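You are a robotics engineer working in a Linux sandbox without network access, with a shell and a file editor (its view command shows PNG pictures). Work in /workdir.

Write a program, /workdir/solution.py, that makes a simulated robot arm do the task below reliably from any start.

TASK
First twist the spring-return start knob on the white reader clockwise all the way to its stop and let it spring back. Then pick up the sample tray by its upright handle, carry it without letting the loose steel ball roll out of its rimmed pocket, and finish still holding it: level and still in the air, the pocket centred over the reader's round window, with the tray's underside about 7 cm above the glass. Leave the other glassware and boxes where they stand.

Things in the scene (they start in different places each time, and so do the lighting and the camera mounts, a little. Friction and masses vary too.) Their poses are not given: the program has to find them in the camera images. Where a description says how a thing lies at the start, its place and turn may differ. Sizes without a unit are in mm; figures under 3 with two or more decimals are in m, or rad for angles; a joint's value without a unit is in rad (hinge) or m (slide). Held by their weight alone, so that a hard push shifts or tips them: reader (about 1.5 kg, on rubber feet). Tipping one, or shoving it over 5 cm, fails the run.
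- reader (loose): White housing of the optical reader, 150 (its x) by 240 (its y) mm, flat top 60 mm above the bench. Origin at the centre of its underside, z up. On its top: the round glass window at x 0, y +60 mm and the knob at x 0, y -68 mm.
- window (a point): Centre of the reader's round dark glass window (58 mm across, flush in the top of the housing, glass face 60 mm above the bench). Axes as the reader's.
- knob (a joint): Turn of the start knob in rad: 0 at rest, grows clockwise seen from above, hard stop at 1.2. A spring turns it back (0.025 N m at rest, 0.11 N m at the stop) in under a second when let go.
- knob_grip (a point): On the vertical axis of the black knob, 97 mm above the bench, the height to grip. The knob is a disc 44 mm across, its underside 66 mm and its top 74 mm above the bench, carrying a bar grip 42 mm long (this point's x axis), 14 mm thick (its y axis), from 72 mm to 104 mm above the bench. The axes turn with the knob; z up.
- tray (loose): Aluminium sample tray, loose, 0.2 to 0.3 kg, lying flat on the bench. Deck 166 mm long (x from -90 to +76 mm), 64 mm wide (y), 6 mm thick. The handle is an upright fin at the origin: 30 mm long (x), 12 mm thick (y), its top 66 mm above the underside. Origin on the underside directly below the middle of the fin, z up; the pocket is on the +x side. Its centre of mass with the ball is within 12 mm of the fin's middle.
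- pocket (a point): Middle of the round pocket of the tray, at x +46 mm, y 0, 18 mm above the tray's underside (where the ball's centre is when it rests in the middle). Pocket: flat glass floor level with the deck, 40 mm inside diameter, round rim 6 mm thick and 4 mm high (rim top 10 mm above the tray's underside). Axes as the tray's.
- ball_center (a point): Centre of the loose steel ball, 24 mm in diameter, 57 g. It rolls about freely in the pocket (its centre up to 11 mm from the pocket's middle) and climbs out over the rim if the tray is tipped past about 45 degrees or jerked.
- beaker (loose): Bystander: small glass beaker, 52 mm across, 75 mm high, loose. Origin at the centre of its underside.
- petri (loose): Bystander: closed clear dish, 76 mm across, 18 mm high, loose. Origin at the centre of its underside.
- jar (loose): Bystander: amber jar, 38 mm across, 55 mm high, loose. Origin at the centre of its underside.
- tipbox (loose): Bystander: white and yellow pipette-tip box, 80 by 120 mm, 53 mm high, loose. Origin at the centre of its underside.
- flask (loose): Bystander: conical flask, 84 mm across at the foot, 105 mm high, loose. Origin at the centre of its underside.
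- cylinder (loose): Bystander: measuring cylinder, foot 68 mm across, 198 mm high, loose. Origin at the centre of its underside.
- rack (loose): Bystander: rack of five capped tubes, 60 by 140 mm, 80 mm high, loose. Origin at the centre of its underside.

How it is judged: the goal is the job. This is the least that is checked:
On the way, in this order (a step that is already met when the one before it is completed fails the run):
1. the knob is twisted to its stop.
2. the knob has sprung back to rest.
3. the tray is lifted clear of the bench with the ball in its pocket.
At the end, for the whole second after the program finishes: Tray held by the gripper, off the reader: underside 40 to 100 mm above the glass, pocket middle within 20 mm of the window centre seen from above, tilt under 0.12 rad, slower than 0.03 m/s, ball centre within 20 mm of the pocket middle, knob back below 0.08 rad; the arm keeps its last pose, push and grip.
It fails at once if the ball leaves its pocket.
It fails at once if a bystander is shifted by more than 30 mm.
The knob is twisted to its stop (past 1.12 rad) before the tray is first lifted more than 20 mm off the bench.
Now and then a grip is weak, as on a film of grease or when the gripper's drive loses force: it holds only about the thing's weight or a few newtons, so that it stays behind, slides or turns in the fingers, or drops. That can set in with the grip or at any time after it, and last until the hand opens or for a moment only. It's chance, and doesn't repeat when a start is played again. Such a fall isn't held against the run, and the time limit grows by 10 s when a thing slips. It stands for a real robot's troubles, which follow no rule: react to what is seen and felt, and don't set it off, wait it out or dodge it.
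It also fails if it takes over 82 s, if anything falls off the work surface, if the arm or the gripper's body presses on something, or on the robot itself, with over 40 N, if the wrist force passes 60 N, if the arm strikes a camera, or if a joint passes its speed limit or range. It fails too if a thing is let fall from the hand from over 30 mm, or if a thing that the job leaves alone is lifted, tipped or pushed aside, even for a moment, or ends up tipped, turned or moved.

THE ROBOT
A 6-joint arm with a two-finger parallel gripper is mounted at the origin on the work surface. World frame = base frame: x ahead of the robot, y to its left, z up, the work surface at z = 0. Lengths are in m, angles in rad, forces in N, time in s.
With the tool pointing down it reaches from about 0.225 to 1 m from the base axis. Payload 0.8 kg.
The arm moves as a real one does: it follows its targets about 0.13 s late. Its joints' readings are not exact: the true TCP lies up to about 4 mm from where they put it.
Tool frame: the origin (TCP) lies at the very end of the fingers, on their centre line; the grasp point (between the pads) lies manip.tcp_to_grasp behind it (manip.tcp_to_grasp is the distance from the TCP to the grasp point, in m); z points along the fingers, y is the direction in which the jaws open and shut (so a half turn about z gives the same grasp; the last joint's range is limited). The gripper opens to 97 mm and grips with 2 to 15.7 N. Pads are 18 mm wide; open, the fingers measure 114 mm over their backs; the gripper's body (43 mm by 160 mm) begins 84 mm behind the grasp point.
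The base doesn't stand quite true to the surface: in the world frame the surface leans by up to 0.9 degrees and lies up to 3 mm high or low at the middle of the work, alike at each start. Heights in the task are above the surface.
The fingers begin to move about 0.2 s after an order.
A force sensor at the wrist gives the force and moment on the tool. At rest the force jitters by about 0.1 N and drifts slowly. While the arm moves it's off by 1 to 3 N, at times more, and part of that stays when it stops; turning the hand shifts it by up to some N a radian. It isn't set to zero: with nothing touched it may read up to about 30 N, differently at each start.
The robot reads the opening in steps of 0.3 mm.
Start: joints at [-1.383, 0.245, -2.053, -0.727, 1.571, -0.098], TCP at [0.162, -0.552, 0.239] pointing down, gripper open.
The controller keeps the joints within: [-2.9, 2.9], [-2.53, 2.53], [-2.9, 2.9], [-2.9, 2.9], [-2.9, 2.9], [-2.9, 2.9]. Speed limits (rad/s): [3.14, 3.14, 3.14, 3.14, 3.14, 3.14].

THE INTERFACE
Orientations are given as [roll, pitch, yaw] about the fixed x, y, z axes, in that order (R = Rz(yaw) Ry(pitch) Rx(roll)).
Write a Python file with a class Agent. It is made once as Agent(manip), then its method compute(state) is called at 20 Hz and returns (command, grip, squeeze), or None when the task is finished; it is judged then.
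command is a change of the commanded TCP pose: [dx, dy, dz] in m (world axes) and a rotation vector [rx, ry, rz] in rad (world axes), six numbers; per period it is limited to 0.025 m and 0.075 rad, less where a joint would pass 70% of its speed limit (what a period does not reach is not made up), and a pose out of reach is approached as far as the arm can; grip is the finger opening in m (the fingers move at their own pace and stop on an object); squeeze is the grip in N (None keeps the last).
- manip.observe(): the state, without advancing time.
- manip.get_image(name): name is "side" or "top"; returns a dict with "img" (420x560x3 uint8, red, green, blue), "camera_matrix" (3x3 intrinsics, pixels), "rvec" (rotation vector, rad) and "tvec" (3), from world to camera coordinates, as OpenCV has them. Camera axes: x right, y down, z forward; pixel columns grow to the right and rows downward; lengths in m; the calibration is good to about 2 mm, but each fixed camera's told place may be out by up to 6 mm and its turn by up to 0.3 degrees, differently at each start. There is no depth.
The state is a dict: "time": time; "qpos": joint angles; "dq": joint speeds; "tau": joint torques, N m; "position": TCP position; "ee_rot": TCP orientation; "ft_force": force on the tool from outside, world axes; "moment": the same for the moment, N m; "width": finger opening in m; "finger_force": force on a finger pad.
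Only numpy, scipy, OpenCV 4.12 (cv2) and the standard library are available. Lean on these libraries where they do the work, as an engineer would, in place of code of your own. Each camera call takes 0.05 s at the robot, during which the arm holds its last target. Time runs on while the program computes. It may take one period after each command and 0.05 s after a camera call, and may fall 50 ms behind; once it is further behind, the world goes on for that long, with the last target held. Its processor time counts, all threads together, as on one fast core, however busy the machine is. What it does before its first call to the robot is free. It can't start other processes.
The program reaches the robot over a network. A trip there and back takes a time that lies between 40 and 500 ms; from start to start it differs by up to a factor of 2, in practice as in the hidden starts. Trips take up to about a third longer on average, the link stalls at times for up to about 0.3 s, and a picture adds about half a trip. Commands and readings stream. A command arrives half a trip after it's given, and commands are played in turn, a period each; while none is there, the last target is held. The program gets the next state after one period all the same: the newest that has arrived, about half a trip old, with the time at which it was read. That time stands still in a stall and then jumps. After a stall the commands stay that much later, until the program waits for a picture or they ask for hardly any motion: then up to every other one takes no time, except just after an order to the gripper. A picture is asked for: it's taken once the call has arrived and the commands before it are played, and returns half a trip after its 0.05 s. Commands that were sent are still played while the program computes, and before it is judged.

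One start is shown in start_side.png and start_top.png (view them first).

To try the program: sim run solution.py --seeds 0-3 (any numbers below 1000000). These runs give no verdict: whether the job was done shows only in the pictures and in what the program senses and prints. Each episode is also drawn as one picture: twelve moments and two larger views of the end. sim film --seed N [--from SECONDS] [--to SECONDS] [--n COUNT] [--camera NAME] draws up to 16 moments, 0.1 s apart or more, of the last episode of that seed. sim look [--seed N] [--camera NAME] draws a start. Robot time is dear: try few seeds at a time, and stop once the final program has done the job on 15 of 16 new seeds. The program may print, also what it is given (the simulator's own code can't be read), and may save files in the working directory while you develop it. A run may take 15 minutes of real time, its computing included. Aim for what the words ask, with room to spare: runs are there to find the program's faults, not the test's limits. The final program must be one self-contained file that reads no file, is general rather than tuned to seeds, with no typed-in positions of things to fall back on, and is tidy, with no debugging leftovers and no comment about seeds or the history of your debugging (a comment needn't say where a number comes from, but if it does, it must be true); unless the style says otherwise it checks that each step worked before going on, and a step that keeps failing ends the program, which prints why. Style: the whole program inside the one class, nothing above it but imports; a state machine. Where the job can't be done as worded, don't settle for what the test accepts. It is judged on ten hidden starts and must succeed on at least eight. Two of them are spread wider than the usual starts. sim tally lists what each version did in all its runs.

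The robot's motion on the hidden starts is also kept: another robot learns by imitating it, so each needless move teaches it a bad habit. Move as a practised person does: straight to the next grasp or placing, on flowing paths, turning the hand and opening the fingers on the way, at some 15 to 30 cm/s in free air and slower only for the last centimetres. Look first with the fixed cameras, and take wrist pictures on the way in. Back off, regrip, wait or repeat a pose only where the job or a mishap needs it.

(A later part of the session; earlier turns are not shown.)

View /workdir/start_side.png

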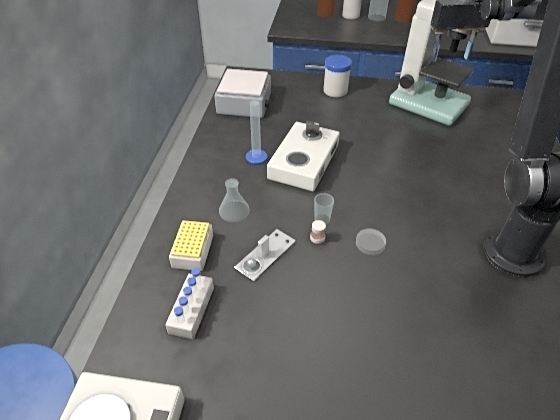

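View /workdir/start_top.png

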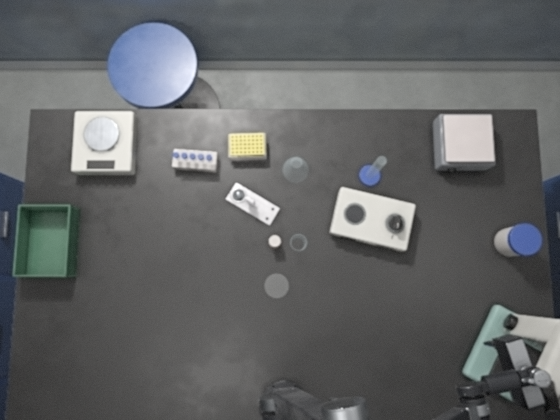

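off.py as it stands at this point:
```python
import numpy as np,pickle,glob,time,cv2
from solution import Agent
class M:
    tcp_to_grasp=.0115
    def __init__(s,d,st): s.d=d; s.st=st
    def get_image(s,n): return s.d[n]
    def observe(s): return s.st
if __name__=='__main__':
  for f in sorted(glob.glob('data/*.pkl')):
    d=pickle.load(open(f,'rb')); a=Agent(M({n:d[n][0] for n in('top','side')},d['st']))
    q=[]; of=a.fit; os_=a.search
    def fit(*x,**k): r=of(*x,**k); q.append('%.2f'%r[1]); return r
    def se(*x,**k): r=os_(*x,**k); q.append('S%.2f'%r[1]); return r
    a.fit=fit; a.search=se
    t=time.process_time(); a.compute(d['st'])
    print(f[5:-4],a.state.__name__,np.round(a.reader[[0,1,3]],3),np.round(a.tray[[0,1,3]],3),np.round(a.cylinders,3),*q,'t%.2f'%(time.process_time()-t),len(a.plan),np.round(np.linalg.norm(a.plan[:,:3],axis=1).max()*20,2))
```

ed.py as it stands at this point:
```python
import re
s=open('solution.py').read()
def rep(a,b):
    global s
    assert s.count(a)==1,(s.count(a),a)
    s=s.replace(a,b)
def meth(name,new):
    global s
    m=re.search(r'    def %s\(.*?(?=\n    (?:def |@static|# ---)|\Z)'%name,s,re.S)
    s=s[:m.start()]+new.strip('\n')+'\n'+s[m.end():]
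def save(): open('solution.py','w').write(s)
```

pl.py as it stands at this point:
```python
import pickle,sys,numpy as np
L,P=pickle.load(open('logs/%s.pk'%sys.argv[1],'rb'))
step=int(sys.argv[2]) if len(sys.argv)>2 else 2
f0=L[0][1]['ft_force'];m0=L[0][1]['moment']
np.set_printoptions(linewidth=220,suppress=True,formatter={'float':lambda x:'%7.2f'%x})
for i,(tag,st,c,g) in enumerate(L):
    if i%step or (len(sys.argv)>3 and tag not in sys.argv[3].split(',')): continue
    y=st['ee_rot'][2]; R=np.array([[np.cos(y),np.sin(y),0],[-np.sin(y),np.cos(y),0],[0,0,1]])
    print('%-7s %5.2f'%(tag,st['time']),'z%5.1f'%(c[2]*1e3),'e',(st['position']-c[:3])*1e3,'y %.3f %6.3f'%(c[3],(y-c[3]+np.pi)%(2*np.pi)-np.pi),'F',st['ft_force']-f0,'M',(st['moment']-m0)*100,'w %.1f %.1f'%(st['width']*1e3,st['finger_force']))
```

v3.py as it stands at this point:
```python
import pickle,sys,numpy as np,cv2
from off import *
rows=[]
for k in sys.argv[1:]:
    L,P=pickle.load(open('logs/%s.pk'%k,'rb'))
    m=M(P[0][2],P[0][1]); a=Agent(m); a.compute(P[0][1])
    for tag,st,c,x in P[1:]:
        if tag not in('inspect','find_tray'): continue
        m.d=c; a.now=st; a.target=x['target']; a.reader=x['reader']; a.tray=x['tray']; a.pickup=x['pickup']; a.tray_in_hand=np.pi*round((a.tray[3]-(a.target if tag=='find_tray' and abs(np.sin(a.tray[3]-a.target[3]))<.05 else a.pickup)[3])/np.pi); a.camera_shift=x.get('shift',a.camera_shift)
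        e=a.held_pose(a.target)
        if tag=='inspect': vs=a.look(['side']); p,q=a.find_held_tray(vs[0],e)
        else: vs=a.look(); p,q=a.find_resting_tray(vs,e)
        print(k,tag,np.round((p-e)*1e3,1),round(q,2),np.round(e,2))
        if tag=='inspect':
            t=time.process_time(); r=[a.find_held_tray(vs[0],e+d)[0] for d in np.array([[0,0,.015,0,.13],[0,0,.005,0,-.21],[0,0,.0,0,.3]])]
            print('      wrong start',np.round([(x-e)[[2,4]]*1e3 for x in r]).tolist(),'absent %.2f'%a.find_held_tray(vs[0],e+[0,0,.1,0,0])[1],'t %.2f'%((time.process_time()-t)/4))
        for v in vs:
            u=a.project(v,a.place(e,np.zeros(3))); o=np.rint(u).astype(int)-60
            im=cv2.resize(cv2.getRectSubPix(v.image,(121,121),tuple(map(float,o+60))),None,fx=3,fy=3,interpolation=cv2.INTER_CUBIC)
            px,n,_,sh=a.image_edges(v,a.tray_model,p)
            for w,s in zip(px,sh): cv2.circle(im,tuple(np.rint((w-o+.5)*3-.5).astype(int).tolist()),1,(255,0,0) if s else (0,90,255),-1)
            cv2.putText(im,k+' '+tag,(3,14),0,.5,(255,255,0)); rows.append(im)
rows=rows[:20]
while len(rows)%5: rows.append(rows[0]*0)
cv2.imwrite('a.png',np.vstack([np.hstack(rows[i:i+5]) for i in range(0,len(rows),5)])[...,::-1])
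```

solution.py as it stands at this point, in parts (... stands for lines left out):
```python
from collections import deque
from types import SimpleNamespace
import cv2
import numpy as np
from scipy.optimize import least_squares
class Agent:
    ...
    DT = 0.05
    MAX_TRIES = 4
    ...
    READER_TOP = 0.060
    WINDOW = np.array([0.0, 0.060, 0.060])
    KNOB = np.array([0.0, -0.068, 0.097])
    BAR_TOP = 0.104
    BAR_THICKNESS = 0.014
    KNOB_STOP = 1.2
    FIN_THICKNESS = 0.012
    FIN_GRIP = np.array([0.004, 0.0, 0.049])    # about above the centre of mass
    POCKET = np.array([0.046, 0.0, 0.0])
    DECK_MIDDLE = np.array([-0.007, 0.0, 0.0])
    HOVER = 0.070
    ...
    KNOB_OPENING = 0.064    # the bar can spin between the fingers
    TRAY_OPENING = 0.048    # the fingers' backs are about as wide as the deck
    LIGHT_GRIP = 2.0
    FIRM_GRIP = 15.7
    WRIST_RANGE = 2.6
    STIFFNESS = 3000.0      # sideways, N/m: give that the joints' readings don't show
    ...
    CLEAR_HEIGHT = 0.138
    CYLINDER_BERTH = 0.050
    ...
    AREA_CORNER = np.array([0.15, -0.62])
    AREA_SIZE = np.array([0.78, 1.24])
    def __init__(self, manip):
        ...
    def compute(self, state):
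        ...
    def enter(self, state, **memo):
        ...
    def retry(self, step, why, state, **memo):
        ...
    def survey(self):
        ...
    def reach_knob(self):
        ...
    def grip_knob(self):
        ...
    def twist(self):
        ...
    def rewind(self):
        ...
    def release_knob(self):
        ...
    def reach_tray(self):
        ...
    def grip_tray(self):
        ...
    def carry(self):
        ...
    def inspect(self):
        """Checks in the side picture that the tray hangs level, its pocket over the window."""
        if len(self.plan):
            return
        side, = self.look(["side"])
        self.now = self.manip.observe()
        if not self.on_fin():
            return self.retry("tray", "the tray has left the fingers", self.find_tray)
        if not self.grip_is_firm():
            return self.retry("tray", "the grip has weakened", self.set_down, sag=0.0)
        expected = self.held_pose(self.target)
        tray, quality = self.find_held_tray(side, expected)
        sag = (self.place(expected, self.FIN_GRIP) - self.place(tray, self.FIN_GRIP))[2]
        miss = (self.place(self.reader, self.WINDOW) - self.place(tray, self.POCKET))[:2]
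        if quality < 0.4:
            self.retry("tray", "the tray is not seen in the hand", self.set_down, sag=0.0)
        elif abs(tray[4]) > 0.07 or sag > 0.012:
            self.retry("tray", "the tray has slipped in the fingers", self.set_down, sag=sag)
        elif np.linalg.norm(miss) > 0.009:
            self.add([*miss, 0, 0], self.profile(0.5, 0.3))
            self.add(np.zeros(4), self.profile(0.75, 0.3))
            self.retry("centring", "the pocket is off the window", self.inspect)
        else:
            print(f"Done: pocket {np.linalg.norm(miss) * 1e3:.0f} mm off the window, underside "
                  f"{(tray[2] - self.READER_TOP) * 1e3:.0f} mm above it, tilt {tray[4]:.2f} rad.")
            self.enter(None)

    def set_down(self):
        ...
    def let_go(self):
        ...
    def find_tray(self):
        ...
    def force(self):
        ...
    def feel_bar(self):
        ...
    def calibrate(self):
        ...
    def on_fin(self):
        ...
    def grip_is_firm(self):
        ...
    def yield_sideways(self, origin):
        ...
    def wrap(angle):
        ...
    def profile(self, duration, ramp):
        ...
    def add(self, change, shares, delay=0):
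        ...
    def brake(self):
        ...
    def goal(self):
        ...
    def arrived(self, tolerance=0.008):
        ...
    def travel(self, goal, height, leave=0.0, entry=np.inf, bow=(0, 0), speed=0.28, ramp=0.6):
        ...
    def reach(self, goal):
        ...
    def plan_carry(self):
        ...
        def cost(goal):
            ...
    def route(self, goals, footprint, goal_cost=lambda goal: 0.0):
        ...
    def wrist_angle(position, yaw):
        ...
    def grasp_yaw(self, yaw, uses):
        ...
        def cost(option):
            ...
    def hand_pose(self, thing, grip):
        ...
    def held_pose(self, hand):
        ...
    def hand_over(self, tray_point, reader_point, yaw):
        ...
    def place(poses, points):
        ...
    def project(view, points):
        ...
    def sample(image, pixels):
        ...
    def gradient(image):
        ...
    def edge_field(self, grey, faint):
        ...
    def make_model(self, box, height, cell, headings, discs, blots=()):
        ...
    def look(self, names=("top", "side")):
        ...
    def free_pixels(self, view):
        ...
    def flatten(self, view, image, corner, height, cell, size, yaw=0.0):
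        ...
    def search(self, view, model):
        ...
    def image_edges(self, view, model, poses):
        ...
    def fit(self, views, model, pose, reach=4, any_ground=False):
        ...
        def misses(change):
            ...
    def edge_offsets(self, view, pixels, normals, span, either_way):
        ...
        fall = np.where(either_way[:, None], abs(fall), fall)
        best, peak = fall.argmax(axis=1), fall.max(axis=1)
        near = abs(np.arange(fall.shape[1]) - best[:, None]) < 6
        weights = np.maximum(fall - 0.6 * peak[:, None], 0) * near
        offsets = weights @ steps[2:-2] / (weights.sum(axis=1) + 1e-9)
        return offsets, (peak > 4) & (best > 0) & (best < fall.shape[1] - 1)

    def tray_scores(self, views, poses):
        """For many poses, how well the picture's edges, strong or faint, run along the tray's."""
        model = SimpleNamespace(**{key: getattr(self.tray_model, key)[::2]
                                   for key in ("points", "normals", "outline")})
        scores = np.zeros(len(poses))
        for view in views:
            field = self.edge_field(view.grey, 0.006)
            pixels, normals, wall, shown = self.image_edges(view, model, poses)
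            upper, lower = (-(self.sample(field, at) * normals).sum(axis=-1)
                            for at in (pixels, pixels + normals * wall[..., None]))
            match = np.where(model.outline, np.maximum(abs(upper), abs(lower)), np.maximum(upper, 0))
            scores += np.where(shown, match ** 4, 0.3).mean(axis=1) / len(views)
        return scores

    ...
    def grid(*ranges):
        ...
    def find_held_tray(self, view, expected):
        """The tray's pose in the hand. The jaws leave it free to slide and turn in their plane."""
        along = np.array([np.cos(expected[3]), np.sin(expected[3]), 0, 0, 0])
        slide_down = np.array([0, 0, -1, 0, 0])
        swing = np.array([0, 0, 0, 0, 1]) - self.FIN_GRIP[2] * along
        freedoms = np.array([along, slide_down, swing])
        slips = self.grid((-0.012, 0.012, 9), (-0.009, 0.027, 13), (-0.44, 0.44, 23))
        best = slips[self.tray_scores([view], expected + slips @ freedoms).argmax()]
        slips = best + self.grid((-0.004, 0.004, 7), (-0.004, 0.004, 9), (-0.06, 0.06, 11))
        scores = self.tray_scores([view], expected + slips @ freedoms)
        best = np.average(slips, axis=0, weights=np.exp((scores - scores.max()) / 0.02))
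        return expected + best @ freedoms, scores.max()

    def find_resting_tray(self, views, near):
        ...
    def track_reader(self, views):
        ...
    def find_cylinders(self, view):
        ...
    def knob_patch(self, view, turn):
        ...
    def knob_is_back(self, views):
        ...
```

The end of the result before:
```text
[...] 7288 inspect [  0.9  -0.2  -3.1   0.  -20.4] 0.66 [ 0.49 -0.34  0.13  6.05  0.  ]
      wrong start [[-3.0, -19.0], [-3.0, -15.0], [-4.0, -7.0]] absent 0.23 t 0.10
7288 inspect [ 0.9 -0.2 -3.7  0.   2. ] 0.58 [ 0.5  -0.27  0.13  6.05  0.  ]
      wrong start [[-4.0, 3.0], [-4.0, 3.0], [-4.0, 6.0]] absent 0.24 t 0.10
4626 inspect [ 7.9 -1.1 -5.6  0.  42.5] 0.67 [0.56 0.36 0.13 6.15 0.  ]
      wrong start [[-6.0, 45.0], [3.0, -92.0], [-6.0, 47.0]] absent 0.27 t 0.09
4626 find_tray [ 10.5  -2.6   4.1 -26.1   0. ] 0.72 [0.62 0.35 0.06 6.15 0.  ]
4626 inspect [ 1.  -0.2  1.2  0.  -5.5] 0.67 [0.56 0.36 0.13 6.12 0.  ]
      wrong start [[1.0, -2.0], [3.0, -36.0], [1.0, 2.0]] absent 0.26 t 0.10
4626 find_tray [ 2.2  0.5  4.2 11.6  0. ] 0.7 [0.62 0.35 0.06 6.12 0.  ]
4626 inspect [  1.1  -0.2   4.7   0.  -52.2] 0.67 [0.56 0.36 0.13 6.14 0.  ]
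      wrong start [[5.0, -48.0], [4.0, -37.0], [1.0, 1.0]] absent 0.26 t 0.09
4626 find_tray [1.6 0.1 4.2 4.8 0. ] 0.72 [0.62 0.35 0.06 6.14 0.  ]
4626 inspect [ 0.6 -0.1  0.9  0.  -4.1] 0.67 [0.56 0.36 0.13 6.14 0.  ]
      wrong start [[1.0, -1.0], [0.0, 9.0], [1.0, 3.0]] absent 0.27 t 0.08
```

```bash
cd /workdir; cat > t5.py <<'E'
import pickle,sys,numpy as np,cv2,itertools
from off import *
from types import SimpleNamespace as NS
from scipy.optimize import least_squares
cases=[]
for k in sys.argv[1:]:
    L,P=pickle.load(open('logs/%s.pk'%k,'rb'))
    m=M(P[0][2],P[0][1]); a=Agent(m); a.compute(P[0][1])
    for tag,st,c,x in P[1:]:
        m.d=c; a.now=st; a.target=x['target']; a.camera_shift=x.get('shift',a.camera_shift)
        if tag=='grip_tray': bg=a.look(['side'])[0]
        if tag!='inspect': continue
        a.tray_in_hand=x['tray'][3]-x['pickup'][3]
        cases.append((k,a.look(['side'])[0],bg,a.held_pose(a.target)))
mod=a.tray_model
def sc(v,bg,poses,o,st=2):
    model=NS(**{key:getattr(mod,key)[::st] for key in('points','normals','outline')})
    px,n,wall,shown=a.image_edges(v,model,poses)
    def mt(view):
        f=a.edge_field(view.grey,o['faint'])
        u,l=(-(a.sample(f,at)*n).sum(-1) for at in (px,px+n*wall[...,None]))
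        w=np.maximum(u**4,l**4) if o['mx'] else (u**4+l**4)/2
        return np.where(model.outline,w,np.maximum(u,0)**4)
    m=mt(v)
    if o['bg']: b=mt(bg); m=m*(1-b)+.3*b
    w=np.where(model.outline&(model.normals[:,0]!=0),o['ew'],1)
    return (np.where(shown,m,.3)*w).sum(1)/w.sum()
def held(v,bg,e,o):
    al=np.array([np.cos(e[3]),np.sin(e[3]),0,0,0]); F=np.array([al,[0,0,-1,0,0],np.array([0,0,0,0,1])-.049*al])
    s=a.grid((-0.012,0.012,9),(-0.009,0.027,13),(-0.44,0.44,23)); b=s[sc(v,bg,e+s@F,o).argmax()]
    s=b+a.grid((-0.004,0.004,7),(-0.004,0.004,9),(-0.06,0.06,11)); S=sc(v,bg,e+s@F,o,1)
    p=e+np.average(s,axis=0,weights=np.exp((S-S.max())/.02))@F
    return p,S.max()
for faint,mx,bgd,ew in [(.006,1,1,.4),(.006,0,1,.4),(.015,0,1,.4),(.015,1,1,.4),(.03,0,1,.4),(.015,0,0,.4),(.015,0,1,1)]:
    o=dict(faint=faint,mx=mx,bg=bgd,ew=ew)
    R=[[held(v,bg,e+d,o) for d in np.array([[0,0,0,0,0],[0,0,.015,0,.13],[0,0,.005,0,-.21]])] for k,v,bg,e in cases]
    pit=np.array([[r[0][4] for r in x] for x in R])*1e3
    print(o,np.round(pit[:,0]),'rms %.0f max %.0f'%(np.sqrt((pit**2).mean()),abs(pit).max()),'q %.2f'%min(x[0][1] for x in R),'absent %.2f'%max(held(v,bg,e+[0,0,.1,0,0],o)[1] for k,v,bg,e in cases))
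E
python3 t5.py 1207 7450 7523 3990 0941 7288 4626
```

```text
{'faint': 0.006, 'mx': 1, 'bg': 1, 'ew': 0.4} [ 30. -20.  32.  -5.   7.  25.   6. -28.   4.  38.  -1. -49.  -2.] rms 27 max 90 q 0.53 absent 0.33
{'faint': 0.006, 'mx': 0, 'bg': 1, 'ew': 0.4} [  6. -16.  14.   9.  14.  24.   1. -12.   3.  33.  -0.  -2.  -3.] rms 21 max 95 q 0.48 absent 0.31
{'faint': 0.015, 'mx': 0, 'bg': 1, 'ew': 0.4} [  3. -16.  12.   7.  10.  27.  -0.  -9.   1.  22.  13.  12.  -3.] rms 20 max 98 q 0.35 absent 0.30
{'faint': 0.015, 'mx': 1, 'bg': 1, 'ew': 0.4} [ 28. -20.  33.  -2.   3.  26.   4. -23.   3.  40.   2.  15.   1.] rms 24 max 91 q 0.39 absent 0.31
{'faint': 0.03, 'mx': 0, 'bg': 1, 'ew': 0.4} [  1. -19.   9.   3.   5.  29.  -2. -20.  -1.  17.  16.  16.   2.] rms 59 max 240 q 0.23 absent 0.27
{'faint': 0.015, 'mx': 0, 'bg': 0, 'ew': 0.4} [ -3. -16.  11.   6.  10.  28.  -0.  -8.   2.  22.  13.  12.  -3.] rms 26 max 98 q 0.35 absent 0.31
{'faint': 0.015, 'mx': 0, 'bg': 1, 'ew': 1} [  3. -15.   9.  14.   9.  25.  -2. -12.  -1.  24.  15.  14.  -3.] rms 25 max 101 q 0.39 absent 0.30
```

```bash
cd /workdir; python3 - <<'E'
from ed import *
meth('tray_scores','''
    def tray_scores(self, views, poses, stride=2):
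        """For many poses, how well the picture's edges, strong or faint, run along the tray's."""
        model = SimpleNamespace(**{key: getattr(self.tray_model, key)[::stride]
                                   for key in ("points", "normals", "outline")})
        weights = np.where(model.outline & (model.normals[:, 0] != 0), 0.4, 1.0)    # ends count less
        scores = np.zeros(len(poses))
        for view in views:
            field = self.edge_field(view.grey, 0.009)
            pixels, normals, wall, shown = self.image_edges(view, model, poses)
            upper, lower = (-(self.sample(field, at) * normals).sum(axis=-1)
                            for at in (pixels, pixels + normals * wall[..., None]))
            match = np.where(model.outline, (upper ** 4 + lower ** 4) / 2, np.maximum(upper, 0) ** 4)
            scores += np.where(shown, match, 0.3) @ weights
        return scores / (weights.sum() * len(views))
''')
rep("scores = self.tray_scores([view], expected + slips @ freedoms)\n","scores = self.tray_scores([view], expected + slips @ freedoms, stride=1)\n")
rep("self.grid((-0.012, 0.012, 9), (-0.009, 0.027, 13)","self.grid((-0.014, 0.014, 9), (-0.009, 0.027, 13)")
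rep("if quality < 0.4:\n            self.retry","if quality < 0.3:\n            self.retry")
save()
E
python3 v3.py 1207 7450 7523 3990 0941 7288 4626 | grep inspect;  cat solution.py wrap.py > dev.py; sim run dev.py --seeds 8-13 | grep -v drawn
```

```text
1207 inspect [-2.2  3.9  3.8  0.   1.3] 0.5 [ 0.57 -0.23  0.13  2.08  0.  ]
7450 inspect [ -1.4   0.7   1.6   0.  -14.8] 0.57 [ 0.38 -0.09  0.13  5.86  0.  ]
7523 inspect [ 1.6 -0.6  2.   0.  21.3] 0.59 [0.5  0.22 0.13 5.89 0.  ]
3990 inspect [ 1.7 -0.7  8.5  0.   9.7] 0.47 [0.51 0.35 0.13 2.77 0.  ]
0941 inspect [-6.1  2.1  8.3  0.  12.8] 0.6 [ 0.46 -0.11  0.13  5.95  0.  ]
7288 inspect [ 4.6 -1.2 -5.8  0.  29.1] 0.43 [ 0.5  -0.26  0.13  6.02  0.  ]
7288 inspect [ 1.3 -0.3 -4.2  0.   0.7] 0.43 [ 0.5  -0.26  0.13  6.05  0.  ]
7288 inspect [ 1.  -0.2 -4.7  0.  -8.2] 0.49 [ 0.49 -0.34  0.13  6.05  0.  ]
7288 inspect [ 1.7 -0.4 -5.1  0.  16.5] 0.43 [ 0.5  -0.27  0.13  6.05  0.  ]
4626 inspect [ 8.  -1.1 -4.   0.  32.8] 0.57 [0.56 0.36 0.13 6.15 0.  ]
4626 inspect [ 0.9 -0.2  1.9  0.  -0.2] 0.59 [0.56 0.36 0.13 6.12 0.  ]
4626 inspect [ 0.9 -0.1  2.4  0.  -1.9] 0.59 [0.56 0.36 0.13 6.14 0.  ]
4626 inspect [ 0.5 -0.1  1.8  0.  -2.8] 0.59 [0.56 0.36 0.13 6.14 0.  ]
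seed 8: ran (14.39 s, 0.62 s of it while the program computed)
  peaks (forces smoothed over 0.04 s; joint_speed as a share of its limit): {'wrist_N': 8.18, 'joint_speed': 0.35}
  printed:
      reader moved [-0.9  0.2 -4.4] knob [-1.2  0.1]
      calib [5.9 9.1] [7.7 9.7]
      reader moved [ 0.  -0.7 -0.3] knob [-0.  -0.7]
      knob [[0.99, 0.95, 0.74, 0.45], [0.96, 0.71, 0.25, -0.1]]
      held [-2.9  0.4  0.7  0.   8.1] 0.57
    Done: pocket 3 mm off the window, underside 71 mm above it, tilt 0.01 rad.
    0941 reach_knob 0.0 | grip_knob 3.5 | twist 4.4 | release_knob 6.1 | reach_tray 6.4 | grip_tray 9.2 | carry 9.8 | end 12.9
seed 9: ran (20.33 s, 0.57 s of it while the program computed)
  peaks (forces smoothed over 0.04 s; joint_speed as a share of its limit): {'wrist_N': 23.54, 'joint_speed': 0.35}
  printed:
    5.7 s: the grip on the knob gave way; trying again.
      reader moved [-0.2  2.5  2.4] knob [0.  2.5]
      calib [-4.6 -3.9] [-3.  -5.9]
      reader moved [-0.   0.  -1.4] knob [-0.1  0. ]
      knob [[0.98, 0.96, 0.73, 0.39], [0.98, 0.78, 0.51, 0.24]]
      held [0.2 0.  5.2 0.  0.8] 0.55
    Done: pocket 0 mm off the window, underside 75 mm above it, tilt 0.00 rad.
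    4626 reach_knob 0.0 | grip_knob 5.0 | rewind 5.7 | grip_knob 7.4 | twist 8.1 | release_knob 9.8 | reach_tray 10.2 | grip_tray 13.4 | carry 13.9 | end 18.8
seed 10: ran (15.72 s, 0.72 s of it while the program computed)
  peaks (forces smoothed over 0.04 s; joint_speed as a share of its limit): {'wrist_N': 20.44, 'joint_speed': 0.43}
  printed:
      reader moved [ -3.7  -3.4 -18. ] knob [-4.9 -3. ]
      calib [  6.7 -12. ] [-10.    5.7]
      reader moved [ 0.1  0.3 -1.3] knob [-0.   0.3]
      knob [[0.97, 0.91, 0.74, 0.5], [0.83, 0.76, 0.44, 0.15]]
      held [ 0.1 -0.   1.   0.  52.5] 0.44
    Done: pocket 0 mm off the window, underside 71 mm above it, tilt 0.05 rad.
    7288 reach_knob 0.0 | grip_knob 3.3 | twist 4.4 | release_knob 6.1 | reach_tray 6.5 | grip_tray 9.9 | carry 10.4 | end 14.1
seed 11: ran (19.52 s, 0.55 s of it while the program computed)
  peaks (forces smoothed over 0.04 s; joint_speed as a share of its limit): {'wrist_N': 8.12, 'joint_speed': 0.35}
  printed:
      reader moved [-0.5  0.2 -3.2] knob [-0.7  0.3]
      calib [ 3.9 -0.3] [1.  3.9]
      reader moved [ 0.1 -0.4  1.7] knob [ 0.2 -0.4]
      knob [[0.97, 0.95, 0.74, 0.48], [0.9, 0.71, 0.5, 0.24]]
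    10.3 s: the grip has weakened; trying again.
      reader moved [ 0.   0.  -0.9] knob [-0.  0.]
      resting [  3.1  -4.8   0.  -27.5   0. ] 0.83
      held [8.  0.8 6.9 0.  1. ] 0.52
    Done: pocket 8 mm off the window, underside 77 mm above it, tilt 0.00 rad.
    9424 reach_knob 0.0 | grip_knob 2.7 | twist 3.4 | release_knob 5.2 | reach_tray 5.6 | grip_tray 9.4 | carry 10.0 | set_down 10.3 | let_go 11.4 | reach_tray 12.0 | grip_tray 12.8 | carry 13.4 | end 17.9
seed 12: ran (15.62 s, 0.59 s of it while the program computed)
  peaks (forces smoothed over 0.04 s; joint_speed as a share of its limit): {'wrist_N': 6.92, 'joint_speed': 0.47}
  printed:
      reader moved [-0.9 -0.7 -7.6] knob [-1.4 -0.5]
      calib [ 2.4 -2.9] [-2.3  2.1]
      reader moved [-0.1 -0.3 -0.4] knob [-0.1 -0.3]
      knob [[0.98, 0.93, 0.71, 0.27], [0.99, 0.91, 0.72, 0.36]]
      held [  3.3   0.1   7.8   0.  -12. ] 0.56
    Done: pocket 3 mm off the window, underside 78 mm above it, tilt -0.01 rad.
    0306 reach_knob 0.0 | grip_knob 4.5 | twist 5.2 | release_knob 6.9 | reach_tray 7.2 | grip_tray 9.8 | carry 10.4 | end 14.1
seed 13: ran (15.47 s, 0.7 s of it while the program computed)
  peaks (forces smoothed over 0.04 s; joint_speed as a share of its limit): {'wrist_N': 15.46, 'joint_speed': 0.35}
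  printed:
      reader moved [0.  0.2 0.6] knob [0.1 0.2]
      calib [-2.7 -2.2] [-2.6 -3. ]
      reader moved [ 0.   0.  -0.1] knob [0. 0.]
      knob [[0.98, 0.93, 0.62, 0.32], [1.0, 0.72, 0.38, 0.09]]
      held [-2.   0.6  6.5  0.  21.2] 0.49
    Done: pocket 2 mm off the window, underside 77 mm above it, tilt 0.02 rad.
    5130 reach_knob 0.0 | grip_knob 4.6 | twist 5.3 | release_knob 7.0 | reach_tray 7.4 | grip_tray 9.8 | carry 10.4 | end 13.9
6 run
```

```bash
cd /workdir; python3 pl.py 4626 1 grip_knob,twist,rewind | cut -c1-170 | sed -n '9,24p;55,95p'; echo; python3 pl.py 9424 1 grip_tray,carry,set_down,let_go | cut -c1-170 | head -50; python3 v3.py 0941 4626 7288 9424 0306 5130 | grep -v wrong
```

View /workdir/a.png

```text
grip_knob  5.42 z 85.5 e [   0.19   -0.52    1.11] y 0.193 -0.000 F [  -0.18    0.25    0.12] M [   5.37  -21.14    5.14] w 46.7 0.0
grip_knob  5.47 z 85.5 e [   0.20   -0.54    1.11] y 0.193 -0.000 F [  -0.38    0.26   -0.17] M [   7.05  -21.63    5.71] w 39.6 0.0
grip_knob  5.52 z 85.5 e [   0.21   -0.52    1.12] y 0.193 -0.000 F [  -0.20    0.23    0.10] M [   6.21  -22.55    5.86] w 32.2 0.0
grip_knob  5.57 z 85.5 e [   0.20   -0.52    1.11] y 0.193 -0.000 F [  -0.16    0.19   -0.10] M [   5.29  -21.64    7.15] w 24.8 0.0
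grip_knob  5.62 z 85.5 e [   0.42   -1.44    1.10] y 0.193 -0.000 F [  -0.03   -5.15    0.54] M [ -80.72  -18.12    7.80] w 18.6 2.1
rewind   5.67 z 85.5 e [   0.40   -1.40    1.07] y 0.193 -0.000 F [  -0.50   -3.81    0.64] M [ -68.76  -18.93    6.33] w 18.8 2.0
rewind   5.72 z 85.5 e [   0.58   -2.16    1.10] y 0.193  0.000 F [   1.42  -13.85    0.90] M [-229.02  -38.91   10.69] w 16.7 6.0
rewind   5.77 z 85.5 e [   0.56   -1.73    1.07] y 0.193  0.000 F [  -0.38   -2.41    1.85] M [ -52.61  -22.14   10.32] w 13.9 15.7
rewind   5.82 z 85.5 e [   0.55   -1.68    1.05] y 0.193  0.000 F [  -0.60   -4.40    2.85] M [ -81.08  -11.07   10.30] w 13.9 15.7
rewind   5.87 z 85.5 e [   0.55   -1.67    1.04] y 0.193  0.000 F [  -0.58   -4.74    2.94] M [ -88.11  -12.29   10.95] w 13.9 15.7
rewind   5.92 z 85.5 e [   0.53   -1.59    1.05] y 0.193  0.000 F [  -0.64   -4.95    2.70] M [ -87.95  -17.31    8.48] w 14.2 2.5
rewind   5.97 z 85.5 e [   0.06   -0.08    0.97] y 0.193  0.000 F [  -0.45    1.26   -0.10] M [  10.50  -19.99    6.64] w 18.0 0.0
rewind   6.02 z 85.5 e [   0.06    0.02    0.90] y 0.193  0.000 F [   0.10    0.51    0.20] M [   5.47  -23.27    6.98] w 24.3 0.0
rewind   6.07 z 85.5 e [   0.01    0.00    0.70] y 0.193  0.000 F [   0.07    0.10   -0.07] M [   4.62  -22.62    4.94] w 31.1 0.0
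rewind   6.12 z 85.5 e [  -0.04   -0.02    0.53] y 0.193  0.000 F [  -0.23    0.06   -0.04] M [   4.51  -23.39    5.90] w 38.5 0.0
rewind   6.17 z 85.5 e [  -0.05   -0.03    0.49] y 0.193  0.000 F [  -0.07    0.19   -0.02] M [   5.54  -22.80    5.71] w 45.9 0.0
grip_knob  7.72 z 85.5 e [  -0.07   -0.00    0.47] y 0.193  0.000 F [  -0.36    0.10   -0.09] M [   6.25  -20.73    6.52] w 53.8 0.0
grip_knob  7.77 z 85.5 e [  -0.07   -0.02    0.45] y 0.193  0.000 F [  -0.29    0.21   -0.20] M [   5.99  -20.75    6.50] w 46.7 0.0
grip_knob  7.82 z 85.5 e [  -0.07   -0.01    0.47] y 0.193  0.000 F [  -0.45    0.22   -0.02] M [   5.69  -23.06    6.56] w 39.6 0.0
grip_knob  7.87 z 85.5 e [  -0.05   -0.01    0.48] y 0.193  0.000 F [  -0.23    0.10   -0.04] M [   5.90  -22.00    4.35] w 32.2 0.0
grip_knob  7.92 z 85.5 e [  -0.07   -0.01    0.47] y 0.193  0.000 F [  -0.47    0.17   -0.15] M [   6.11  -20.97    5.31] w 24.8 0.0
grip_knob  7.97 z 85.5 e [  -0.05   -0.06    0.47] y 0.193  0.000 F [  -0.60    0.89    0.08] M [   0.65  -21.18    6.63] w 17.5 0.8
grip_knob  8.02 z 85.5 e [   0.05   -0.53    0.45] y 0.193  0.000 F [  -0.20   -2.63   -0.13] M [ -56.05  -23.86    7.24] w 16.4 1.8
twist    8.07 z 85.5 e [   0.03   -0.29    0.44] y 0.192  0.001 F [   0.03   -3.82    0.59] M [ -71.09  -22.10    9.30] w 16.1 2.0
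twist    8.12 z 85.5 e [   0.11   -0.32    0.44] y 0.190  0.003 F [   1.07  -14.55    1.36] M [-219.04  -37.07   10.19] w 13.9 12.8
twist    8.17 z 85.5 e [  -0.04    0.92    0.44] y 0.184  0.009 F [  -0.20   -5.66    0.98] M [ -96.48  -20.73    9.44] w 13.9 15.7
twist    8.22 z 85.5 e [  -0.16    1.79    0.45] y 0.173  0.020 F [  -0.07   -5.59    0.73] M [-101.61  -23.52   10.76] w 13.9 15.7
twist    8.27 z 85.5 e [  -0.22    2.31    0.47] y 0.154  0.039 F [   0.14   -5.81    0.62] M [-107.82  -27.82   11.43] w 13.9 15.7
twist    8.32 z 85.5 e [  -0.24    2.60    0.43] y 0.127  0.066 F [  -0.12   -5.85    0.75] M [-110.35  -28.42   11.84] w 13.9 15.7
twist    8.37 z 85.5 e [  -0.23    2.88    0.45] y 0.092  0.097 F [   0.06   -6.04    0.45] M [-110.86  -30.26   12.00] w 13.9 15.7
twist    8.42 z 85.5 e [  -0.24    3.15    0.45] y 0.049  0.128 F [   0.04   -6.07    0.29] M [-115.61  -28.10   12.76] w 13.9 15.7
twist    8.47 z 85.5 e [  -0.18    3.40    0.45] y 0.001  0.159 F [  -0.74   -5.98    0.62] M [-110.88  -13.57   12.08] w 13.9 15.7
twist    8.52 z 85.5 e [  -0.09    3.58    0.44] y -0.050  0.185 F [  -1.58   -5.51    1.57] M [ -98.26   -2.39   13.15] w 13.9 15.7
twist    8.57 z 85.5 e [   0.03    3.76    0.43] y -0.104  0.206 F [  -1.83   -5.49    1.17] M [ -97.51    7.39   14.51] w 13.9 15.7
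twist    8.62 z 85.5 e [   0.19    3.93    0.43] y -0.158  0.221 F [  -2.58   -5.11    1.42] M [ -94.43   19.80   14.78] w 13.9 15.7
twist    8.67 z 85.5 e [   0.36    4.04    0.43] y -0.212  0.230 F [  -2.95   -5.32    1.91] M [ -95.87   37.87   15.38] w 13.9 15.7
twist    8.72 z 85.5 e [   0.57    4.14    0.42] y -0.266  0.235 F [  -4.43   -4.96    3.00] M [ -97.59   55.92   15.38] w 13.9 15.7
twist    8.77 z 85.5 e [   0.81    4.17    0.41] y -0.319  0.238 F [  -5.90   -5.31    3.76] M [-102.35   77.85   16.48] w 13.9 15.7
twist    8.82 z 85.5 e [   1.05    4.22    0.39] y -0.373  0.240 F [  -6.45   -6.16    4.53] M [-108.32  103.50   17.84] w 13.9 15.7
twist    8.87 z 85.5 e [   1.32    4.35    0.40] y -0.427  0.240 F [  -5.14   -5.84    3.00] M [ -92.29   87.65   16.61] w 13.9 15.7
twist    8.92 z 85.5 e [   1.59    4.55    0.42] y -0.481  0.241 F [  -4.17   -4.79    2.14] M [ -87.03   63.36   18.91] w 13.9 15.7
twist    8.97 z 85.5 e [   1.76    4.59    0.39] y -0.535  0.241 F [  -5.38   -5.36    2.83] M [ -91.97   74.40   18.90] w 13.9 15.7
twist    9.02 z 85.5 e [   1.96    4.64    0.37] y -0.589  0.241 F [  -6.35   -5.80    5.24] M [ -95.89   92.12   18.22] w 13.9 15.7
twist    9.07 z 85.5 e [   2.15    4.68    0.35] y -0.643  0.241 F [  -7.32   -6.22    6.84] M [-102.92  110.40   19.11] w 13.9 15.7
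twist    9.12 z 85.5 e [   2.34    4.70    0.30] y -0.697  0.241 F [  -8.56   -6.88    9.33] M [-108.90  129.00   20.06] w 13.9 15.7
twist    9.17 z 85.5 e [   2.54    4.72    0.28] y -0.751  0.241 F [  -8.73   -5.81   11.52] M [-114.36  152.25   21.79] w 13.9 15.7
twist    9.22 z 85.5 e [   2.74    4.74    0.25] y -0.804  0.241 F [  -9.92   -6.86   14.71] M [-120.13  174.57   21.04] w 13.9 15.7
twist    9.27 z 85.5 e [   2.91    4.77    0.21] y -0.856  0.239 F [ -11.58   -7.67   16.36] M [-129.19  197.46   21.55] w 13.9 15.7
twist    9.32 z 85.5 e [   3.08    4.78    0.16] y -0.904  0.233 F [ -12.53   -7.95   17.90] M [-139.23  221.44   21.22] w 13.9 15.7
twist    9.37 z 85.5 e [   3.21    4.82    0.17] y -0.946  0.222 F [ -11.15   -7.19   17.29] M [-131.61  209.97   23.58] w 13.9 15.7
twist    9.42 z 85.5 e [   3.33    4.85    0.21] y -0.981  0.204 F [ -11.13   -7.06   15.58] M [-120.06  184.05   22.23] w 13.9 15.7
twist    9.47 z 85.5 e [   3.44    4.91    0.21] y -1.008  0.180 F [  -9.98   -7.84   15.04] M [-117.87  178.41   22.09] w 13.9 15.7
twist    9.52 z 85.5 e [   3.54    4.98    0.22] y -1.027  0.152 F [  -9.80   -6.82   14.92] M [-109.82  164.42   20.92] w 13.9 15.7
twist    9.57 z 85.5 e [   3.67    5.09    0.23] y -1.039  0.121 F [  -8.54   -6.82   14.54] M [-105.86  148.68   20.16] w 13.9 15.7
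twist    9.62 z 85.5 e [   3.79    5.17    0.23] y -1.045  0.092 F [  -8.53   -5.80   14.08] M [ -96.84  134.61   18.73] w 13.9 15.7
twist    9.67 z 85.5 e [   3.92    5.33    0.24] y -1.047  0.065 F [  -6.66   -5.95   12.84] M [ -88.30  116.64   18.93] w 13.9 15.7
twist    9.72 z 85.5 e [   4.06    5.48    0.25] y -1.047  0.045 F [  -5.96   -5.28   11.98] M [ -80.89   99.44   19.60] w 13.9 15.7

grip_tray  9.42 z 37.5 e [  -0.31   -1.16    4.03] y 0.732 -0.001 F [   0.39    0.24    0.06] M [ -14.54    1.11   17.87] w 48.0 0.0
grip_tray  9.47 z 37.5 e [  -0.35   -1.15    2.30] y 0.732 -0.001 F [   0.27    0.07   -0.62] M [ -12.86   -0.44   17.41] w 48.0 0.0
grip_tray  9.81 z 37.5 e [   0.33   -0.23    1.16] y 0.732  0.000 F [   0.40    0.15    0.34] M [ -13.44    0.70   18.52] w 35.5 0.0
grip_tray  9.86 z 37.5 e [   0.33   -0.24    1.15] y 0.732  0.000 F [  -0.01    0.48    0.24] M [ -13.43    1.04   18.18] w 28.4 0.0
grip_tray  9.91 z 37.5 e [   0.32   -0.23    1.15] y 0.732  0.000 F [   0.25    0.19    0.18] M [ -13.51    0.08   18.59] w 21.0 0.0
grip_tray  9.96 z 37.5 e [   0.22    0.09    1.15] y 0.732  0.000 F [  -0.37    1.60    0.50] M [   2.65   10.27   17.52] w 13.7 0.3
carry   10.01 z 37.6 e [   0.37   -0.01    1.11] y 0.732  0.000 F [   0.23    0.23    0.62] M [ -30.81  -11.83   17.08] w 12.0 15.7
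carry   10.06 z 38.2 e [   0.39   -0.01    0.59] y 0.732  0.000 F [  -0.02   -0.02    0.96] M [ -29.34   -4.82   16.73] w 12.0 15.7
carry   10.11 z 39.6 e [   0.39   -0.02   -0.81] y 0.732  0.000 F [  -0.01    0.03    0.97] M [ -29.12   -3.83   17.50] w 12.0 15.6
carry   10.16 z 42.2 e [   0.44   -0.08   -3.41] y 0.732  0.000 F [   0.46   -0.57    1.70] M [ -42.70  -17.86   14.66] w 12.0 15.7
carry   10.21 z 46.2 e [   0.34    0.03   -7.51] y 0.732  0.000 F [   0.25    0.37    0.06] M [ -14.36   -6.51   16.59] w 12.0 5.8
carry   10.26 z 51.7 e [   0.35    0.03  -13.02] y 0.732  0.000 F [   0.25    0.55    0.15] M [ -14.36   -3.71   18.09] w 12.0 5.1
set_down 10.31 z 58.2 e [   0.34    0.02  -19.49] y 0.732  0.000 F [   0.54    0.62    0.40] M [ -11.11   -8.36   19.15] w 12.0 5.1
set_down 10.36 z 63.4 e [  -0.44   -0.30  -25.09] y 0.732  0.000 F [   0.94   -0.53   -0.34] M [ -26.51  -17.18   17.45] w 12.0 5.0
set_down 10.41 z 66.2 e [  -1.43   -0.59  -26.97] y 0.732  0.000 F [   0.15   -0.15   -1.17] M [ -23.13   -9.22   18.11] w 12.0 5.0
set_down 10.46 z 66.2 e [  -1.82   -0.69  -23.19] y 0.732  0.000 F [   0.64    0.67   -1.16] M [ -23.90   -8.91   17.81] w 12.3 5.0
set_down 10.51 z 63.5 e [  -1.81   -0.69  -14.57] y 0.732  0.000 F [   1.28    0.59   -0.66] M [ -22.75   -7.12   17.47] w 12.0 5.0
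set_down 10.56 z 59.2 e [  -1.58   -0.55   -3.70] y 0.732  0.000 F [   0.45    0.70   -0.31] M [ -12.64    5.62   17.84] w 12.0 5.0
set_down 10.61 z 55.1 e [  -0.80   -0.31    6.39] y 0.732  0.000 F [  -0.43    0.84    0.24] M [  -6.62    7.56   15.88] w 12.0 5.0
set_down 10.66 z 52.1 e [   0.11   -0.04   13.14] y 0.732  0.000 F [  -0.19    0.62    0.75] M [  -7.01    7.91   16.99] w 11.7 5.0
set_down 10.71 z 50.4 e [   0.43    0.06   15.48] y 0.732  0.000 F [   0.27    0.61    0.06] M [  -9.67   -1.40   18.08] w 11.7 5.0
set_down 10.76 z 48.4 e [   0.72    0.18   17.38] y 0.732  0.000 F [  -0.73    0.46    0.56] M [  -9.18   14.25   17.06] w 11.7 5.0
set_down 10.81 z 47.0 e [   1.67    0.47   17.46] y 0.732  0.000 F [  -0.53    0.76    0.88] M [  -5.64    7.01   17.29] w 12.0 5.0
set_down 10.86 z 45.8 e [   1.84    0.50   15.49] y 0.732  0.000 F [  -0.23    0.24    0.39] M [  -8.75    4.02   18.12] w 12.0 5.0
set_down 10.91 z 44.5 e [   1.74    0.41   13.15] y 0.732  0.000 F [   0.06    0.54   -0.01] M [ -18.56   -3.57   16.94] w 12.0 5.0
set_down 10.96 z 43.2 e [   1.64    0.31   11.21] y 0.732  0.000 F [   0.93    0.05    0.50] M [ -21.79   -5.89   17.26] w 12.0 5.0
set_down 11.01 z 42.0 e [   1.52    0.21    9.83] y 0.732  0.000 F [   0.24    0.01    0.15] M [ -25.85  -10.29   17.27] w 12.0 5.0
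set_down 11.06 z 40.7 e [   1.46    0.17    8.98] y 0.732  0.000 F [   0.52   -0.48    0.66] M [ -26.72  -11.13   16.99] w 12.0 5.0
set_down 11.11 z 39.5 e [   1.47    0.15    8.55] y 0.732  0.000 F [   0.20   -0.10    0.33] M [ -27.10  -10.11   15.44] w 12.0 5.0
set_down 11.16 z 38.2 e [   1.46    0.15    8.30] y 0.732  0.000 F [   0.55    0.38    0.72] M [ -26.25  -13.03   16.52] w 12.0 5.0
set_down 11.21 z 37.0 e [   1.47    0.16    8.13] y 0.732  0.000 F [   0.66   -0.48    0.68] M [ -29.27  -12.08   16.44] w 12.0 5.0
set_down 11.26 z 35.7 e [   1.49    0.16    8.03] y 0.732  0.000 F [   0.90   -0.84    0.42] M [ -29.71  -11.36   17.53] w 12.0 5.0
set_down 11.31 z 34.5 e [   1.51    0.15    7.94] y 0.732  0.000 F [   0.82   -0.33    0.51] M [ -25.89  -12.99   18.15] w 12.0 5.0
set_down 11.36 z 33.2 e [   1.49    0.17    7.86] y 0.732  0.000 F [   0.55   -0.13    0.91] M [ -28.20  -11.65   16.25] w 12.0 5.0
let_go  11.41 z 33.2 e [   1.52    0.16    6.55] y 0.732  0.000 F [   0.36   -0.28    0.64] M [ -29.29  -13.32   16.26] w 12.0 5.0
let_go  11.46 z 33.2 e [   1.51    0.16    5.25] y 0.732  0.000 F [   0.54    0.03    0.42] M [ -28.33  -10.17   16.30] w 12.0 5.0
let_go  11.51 z 33.2 e [   1.53    0.17    3.98] y 0.732  0.000 F [   0.75   -0.20    0.60] M [ -27.46  -13.07   18.95] w 12.0 5.0
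let_go  11.56 z 33.2 e [   1.48    0.15    2.75] y 0.732  0.000 F [   0.44   -0.31    0.40] M [ -26.04  -11.82   16.40] w 12.0 5.0
let_go  11.61 z 33.2 e [   1.38    0.13    1.88] y 0.732  0.000 F [   0.68   -0.26    0.30] M [ -29.12  -12.63   17.01] w 12.0 5.0
let_go  11.66 z 33.2 e [   1.20    0.08    1.46] y 0.732  0.000 F [   0.79   -0.20    0.35] M [ -24.23  -14.77   17.53] w 12.0 5.0
let_go  11.71 z 33.2 e [   0.70    0.00    1.10] y 0.732  0.000 F [   0.43    0.47   -0.01] M [ -10.71    1.54   16.87] w 13.7 0.0
let_go  11.76 z 33.2 e [   0.28   -0.13    0.85] y 0.732  0.000 F [   0.55    0.28    0.30] M [ -12.60    2.20   17.38] w 19.1 0.0
let_go  11.81 z 33.2 e [   0.04   -0.22    0.71] y 0.732  0.001 F [   0.31    0.14    0.33] M [ -14.46    2.06   18.71] w 25.7 0.0
let_go  11.86 z 33.2 e [  -0.05   -0.25    0.64] y 0.732  0.001 F [  -0.02    0.25    0.30] M [ -13.34    0.65   18.55] w 33.0 0.0
let_go  11.91 z 33.2 e [  -0.07   -0.25    0.62] y 0.732  0.001 F [   0.10    0.13    0.26] M [ -14.00    1.71   17.26] w 40.1 0.0
grip_tray 12.80 z 37.5 e [  -3.33    1.28   -4.50] y 0.705  0.010 F [   0.22    0.04   -0.04] M [ -12.73   -0.80   16.86] w 48.0 0.0
grip_tray 12.85 z 37.5 e [  -3.26    0.34   -4.61] y 0.705  0.006 F [  -0.06    0.37   -0.30] M [ -14.68    2.58   17.55] w 48.0 0.0
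grip_tray 12.90 z 37.5 e [  -3.01   -0.28   -4.13] y 0.705  0.004 F [  -0.05    0.03    0.11] M [ -14.66    1.08   17.80] w 48.0 0.0
grip_tray 12.95 z 37.5 e [  -2.70   -0.62   -3.37] y 0.705  0.002 F [   0.06    0.08    0.10] M [ -12.35    0.51   16.96] w 48.0 0.0
grip_tray 13.00 z 37.5 e [  -2.43   -0.80   -2.61] y 0.705  0.001 F [  -0.16   -0.03    0.27] M [ -13.82    0.25   17.57] w 48.0 0.0
0941 inspect [-2.9  0.4  0.7  0.   8.1] 0.57 [ 0.46 -0.1   0.13  6.15  0.  ]
4626 inspect [0.2 0.  5.2 0.  0.8] 0.55 [0.56 0.35 0.13 6.35 0.  ]
7288 inspect [ 0.1 -0.   1.   0.  52.5] 0.44 [ 0.5  -0.28  0.13  6.22  0.  ]
9424 find_tray [  3.1  -4.8   4.3 -27.5   0. ] 0.83 [ 0.61  0.25 -0.    0.73  0.  ]
9424 inspect [8.  0.8 6.9 0.  1. ] 0.52 [ 0.37 -0.27  0.13  0.1   0.  ]
0306 inspect [  3.3   0.1   7.8   0.  -12. ] 0.56 [0.58 0.19 0.13 0.02 0.  ]
5130 inspect [-2.   0.6  6.5  0.  21.2] 0.49 [0.51 0.24 0.13 2.87 0.  ]
Exception ignored on flushing sys.stdout:
BrokenPipeError: [Errno 32] Broken pipe
```

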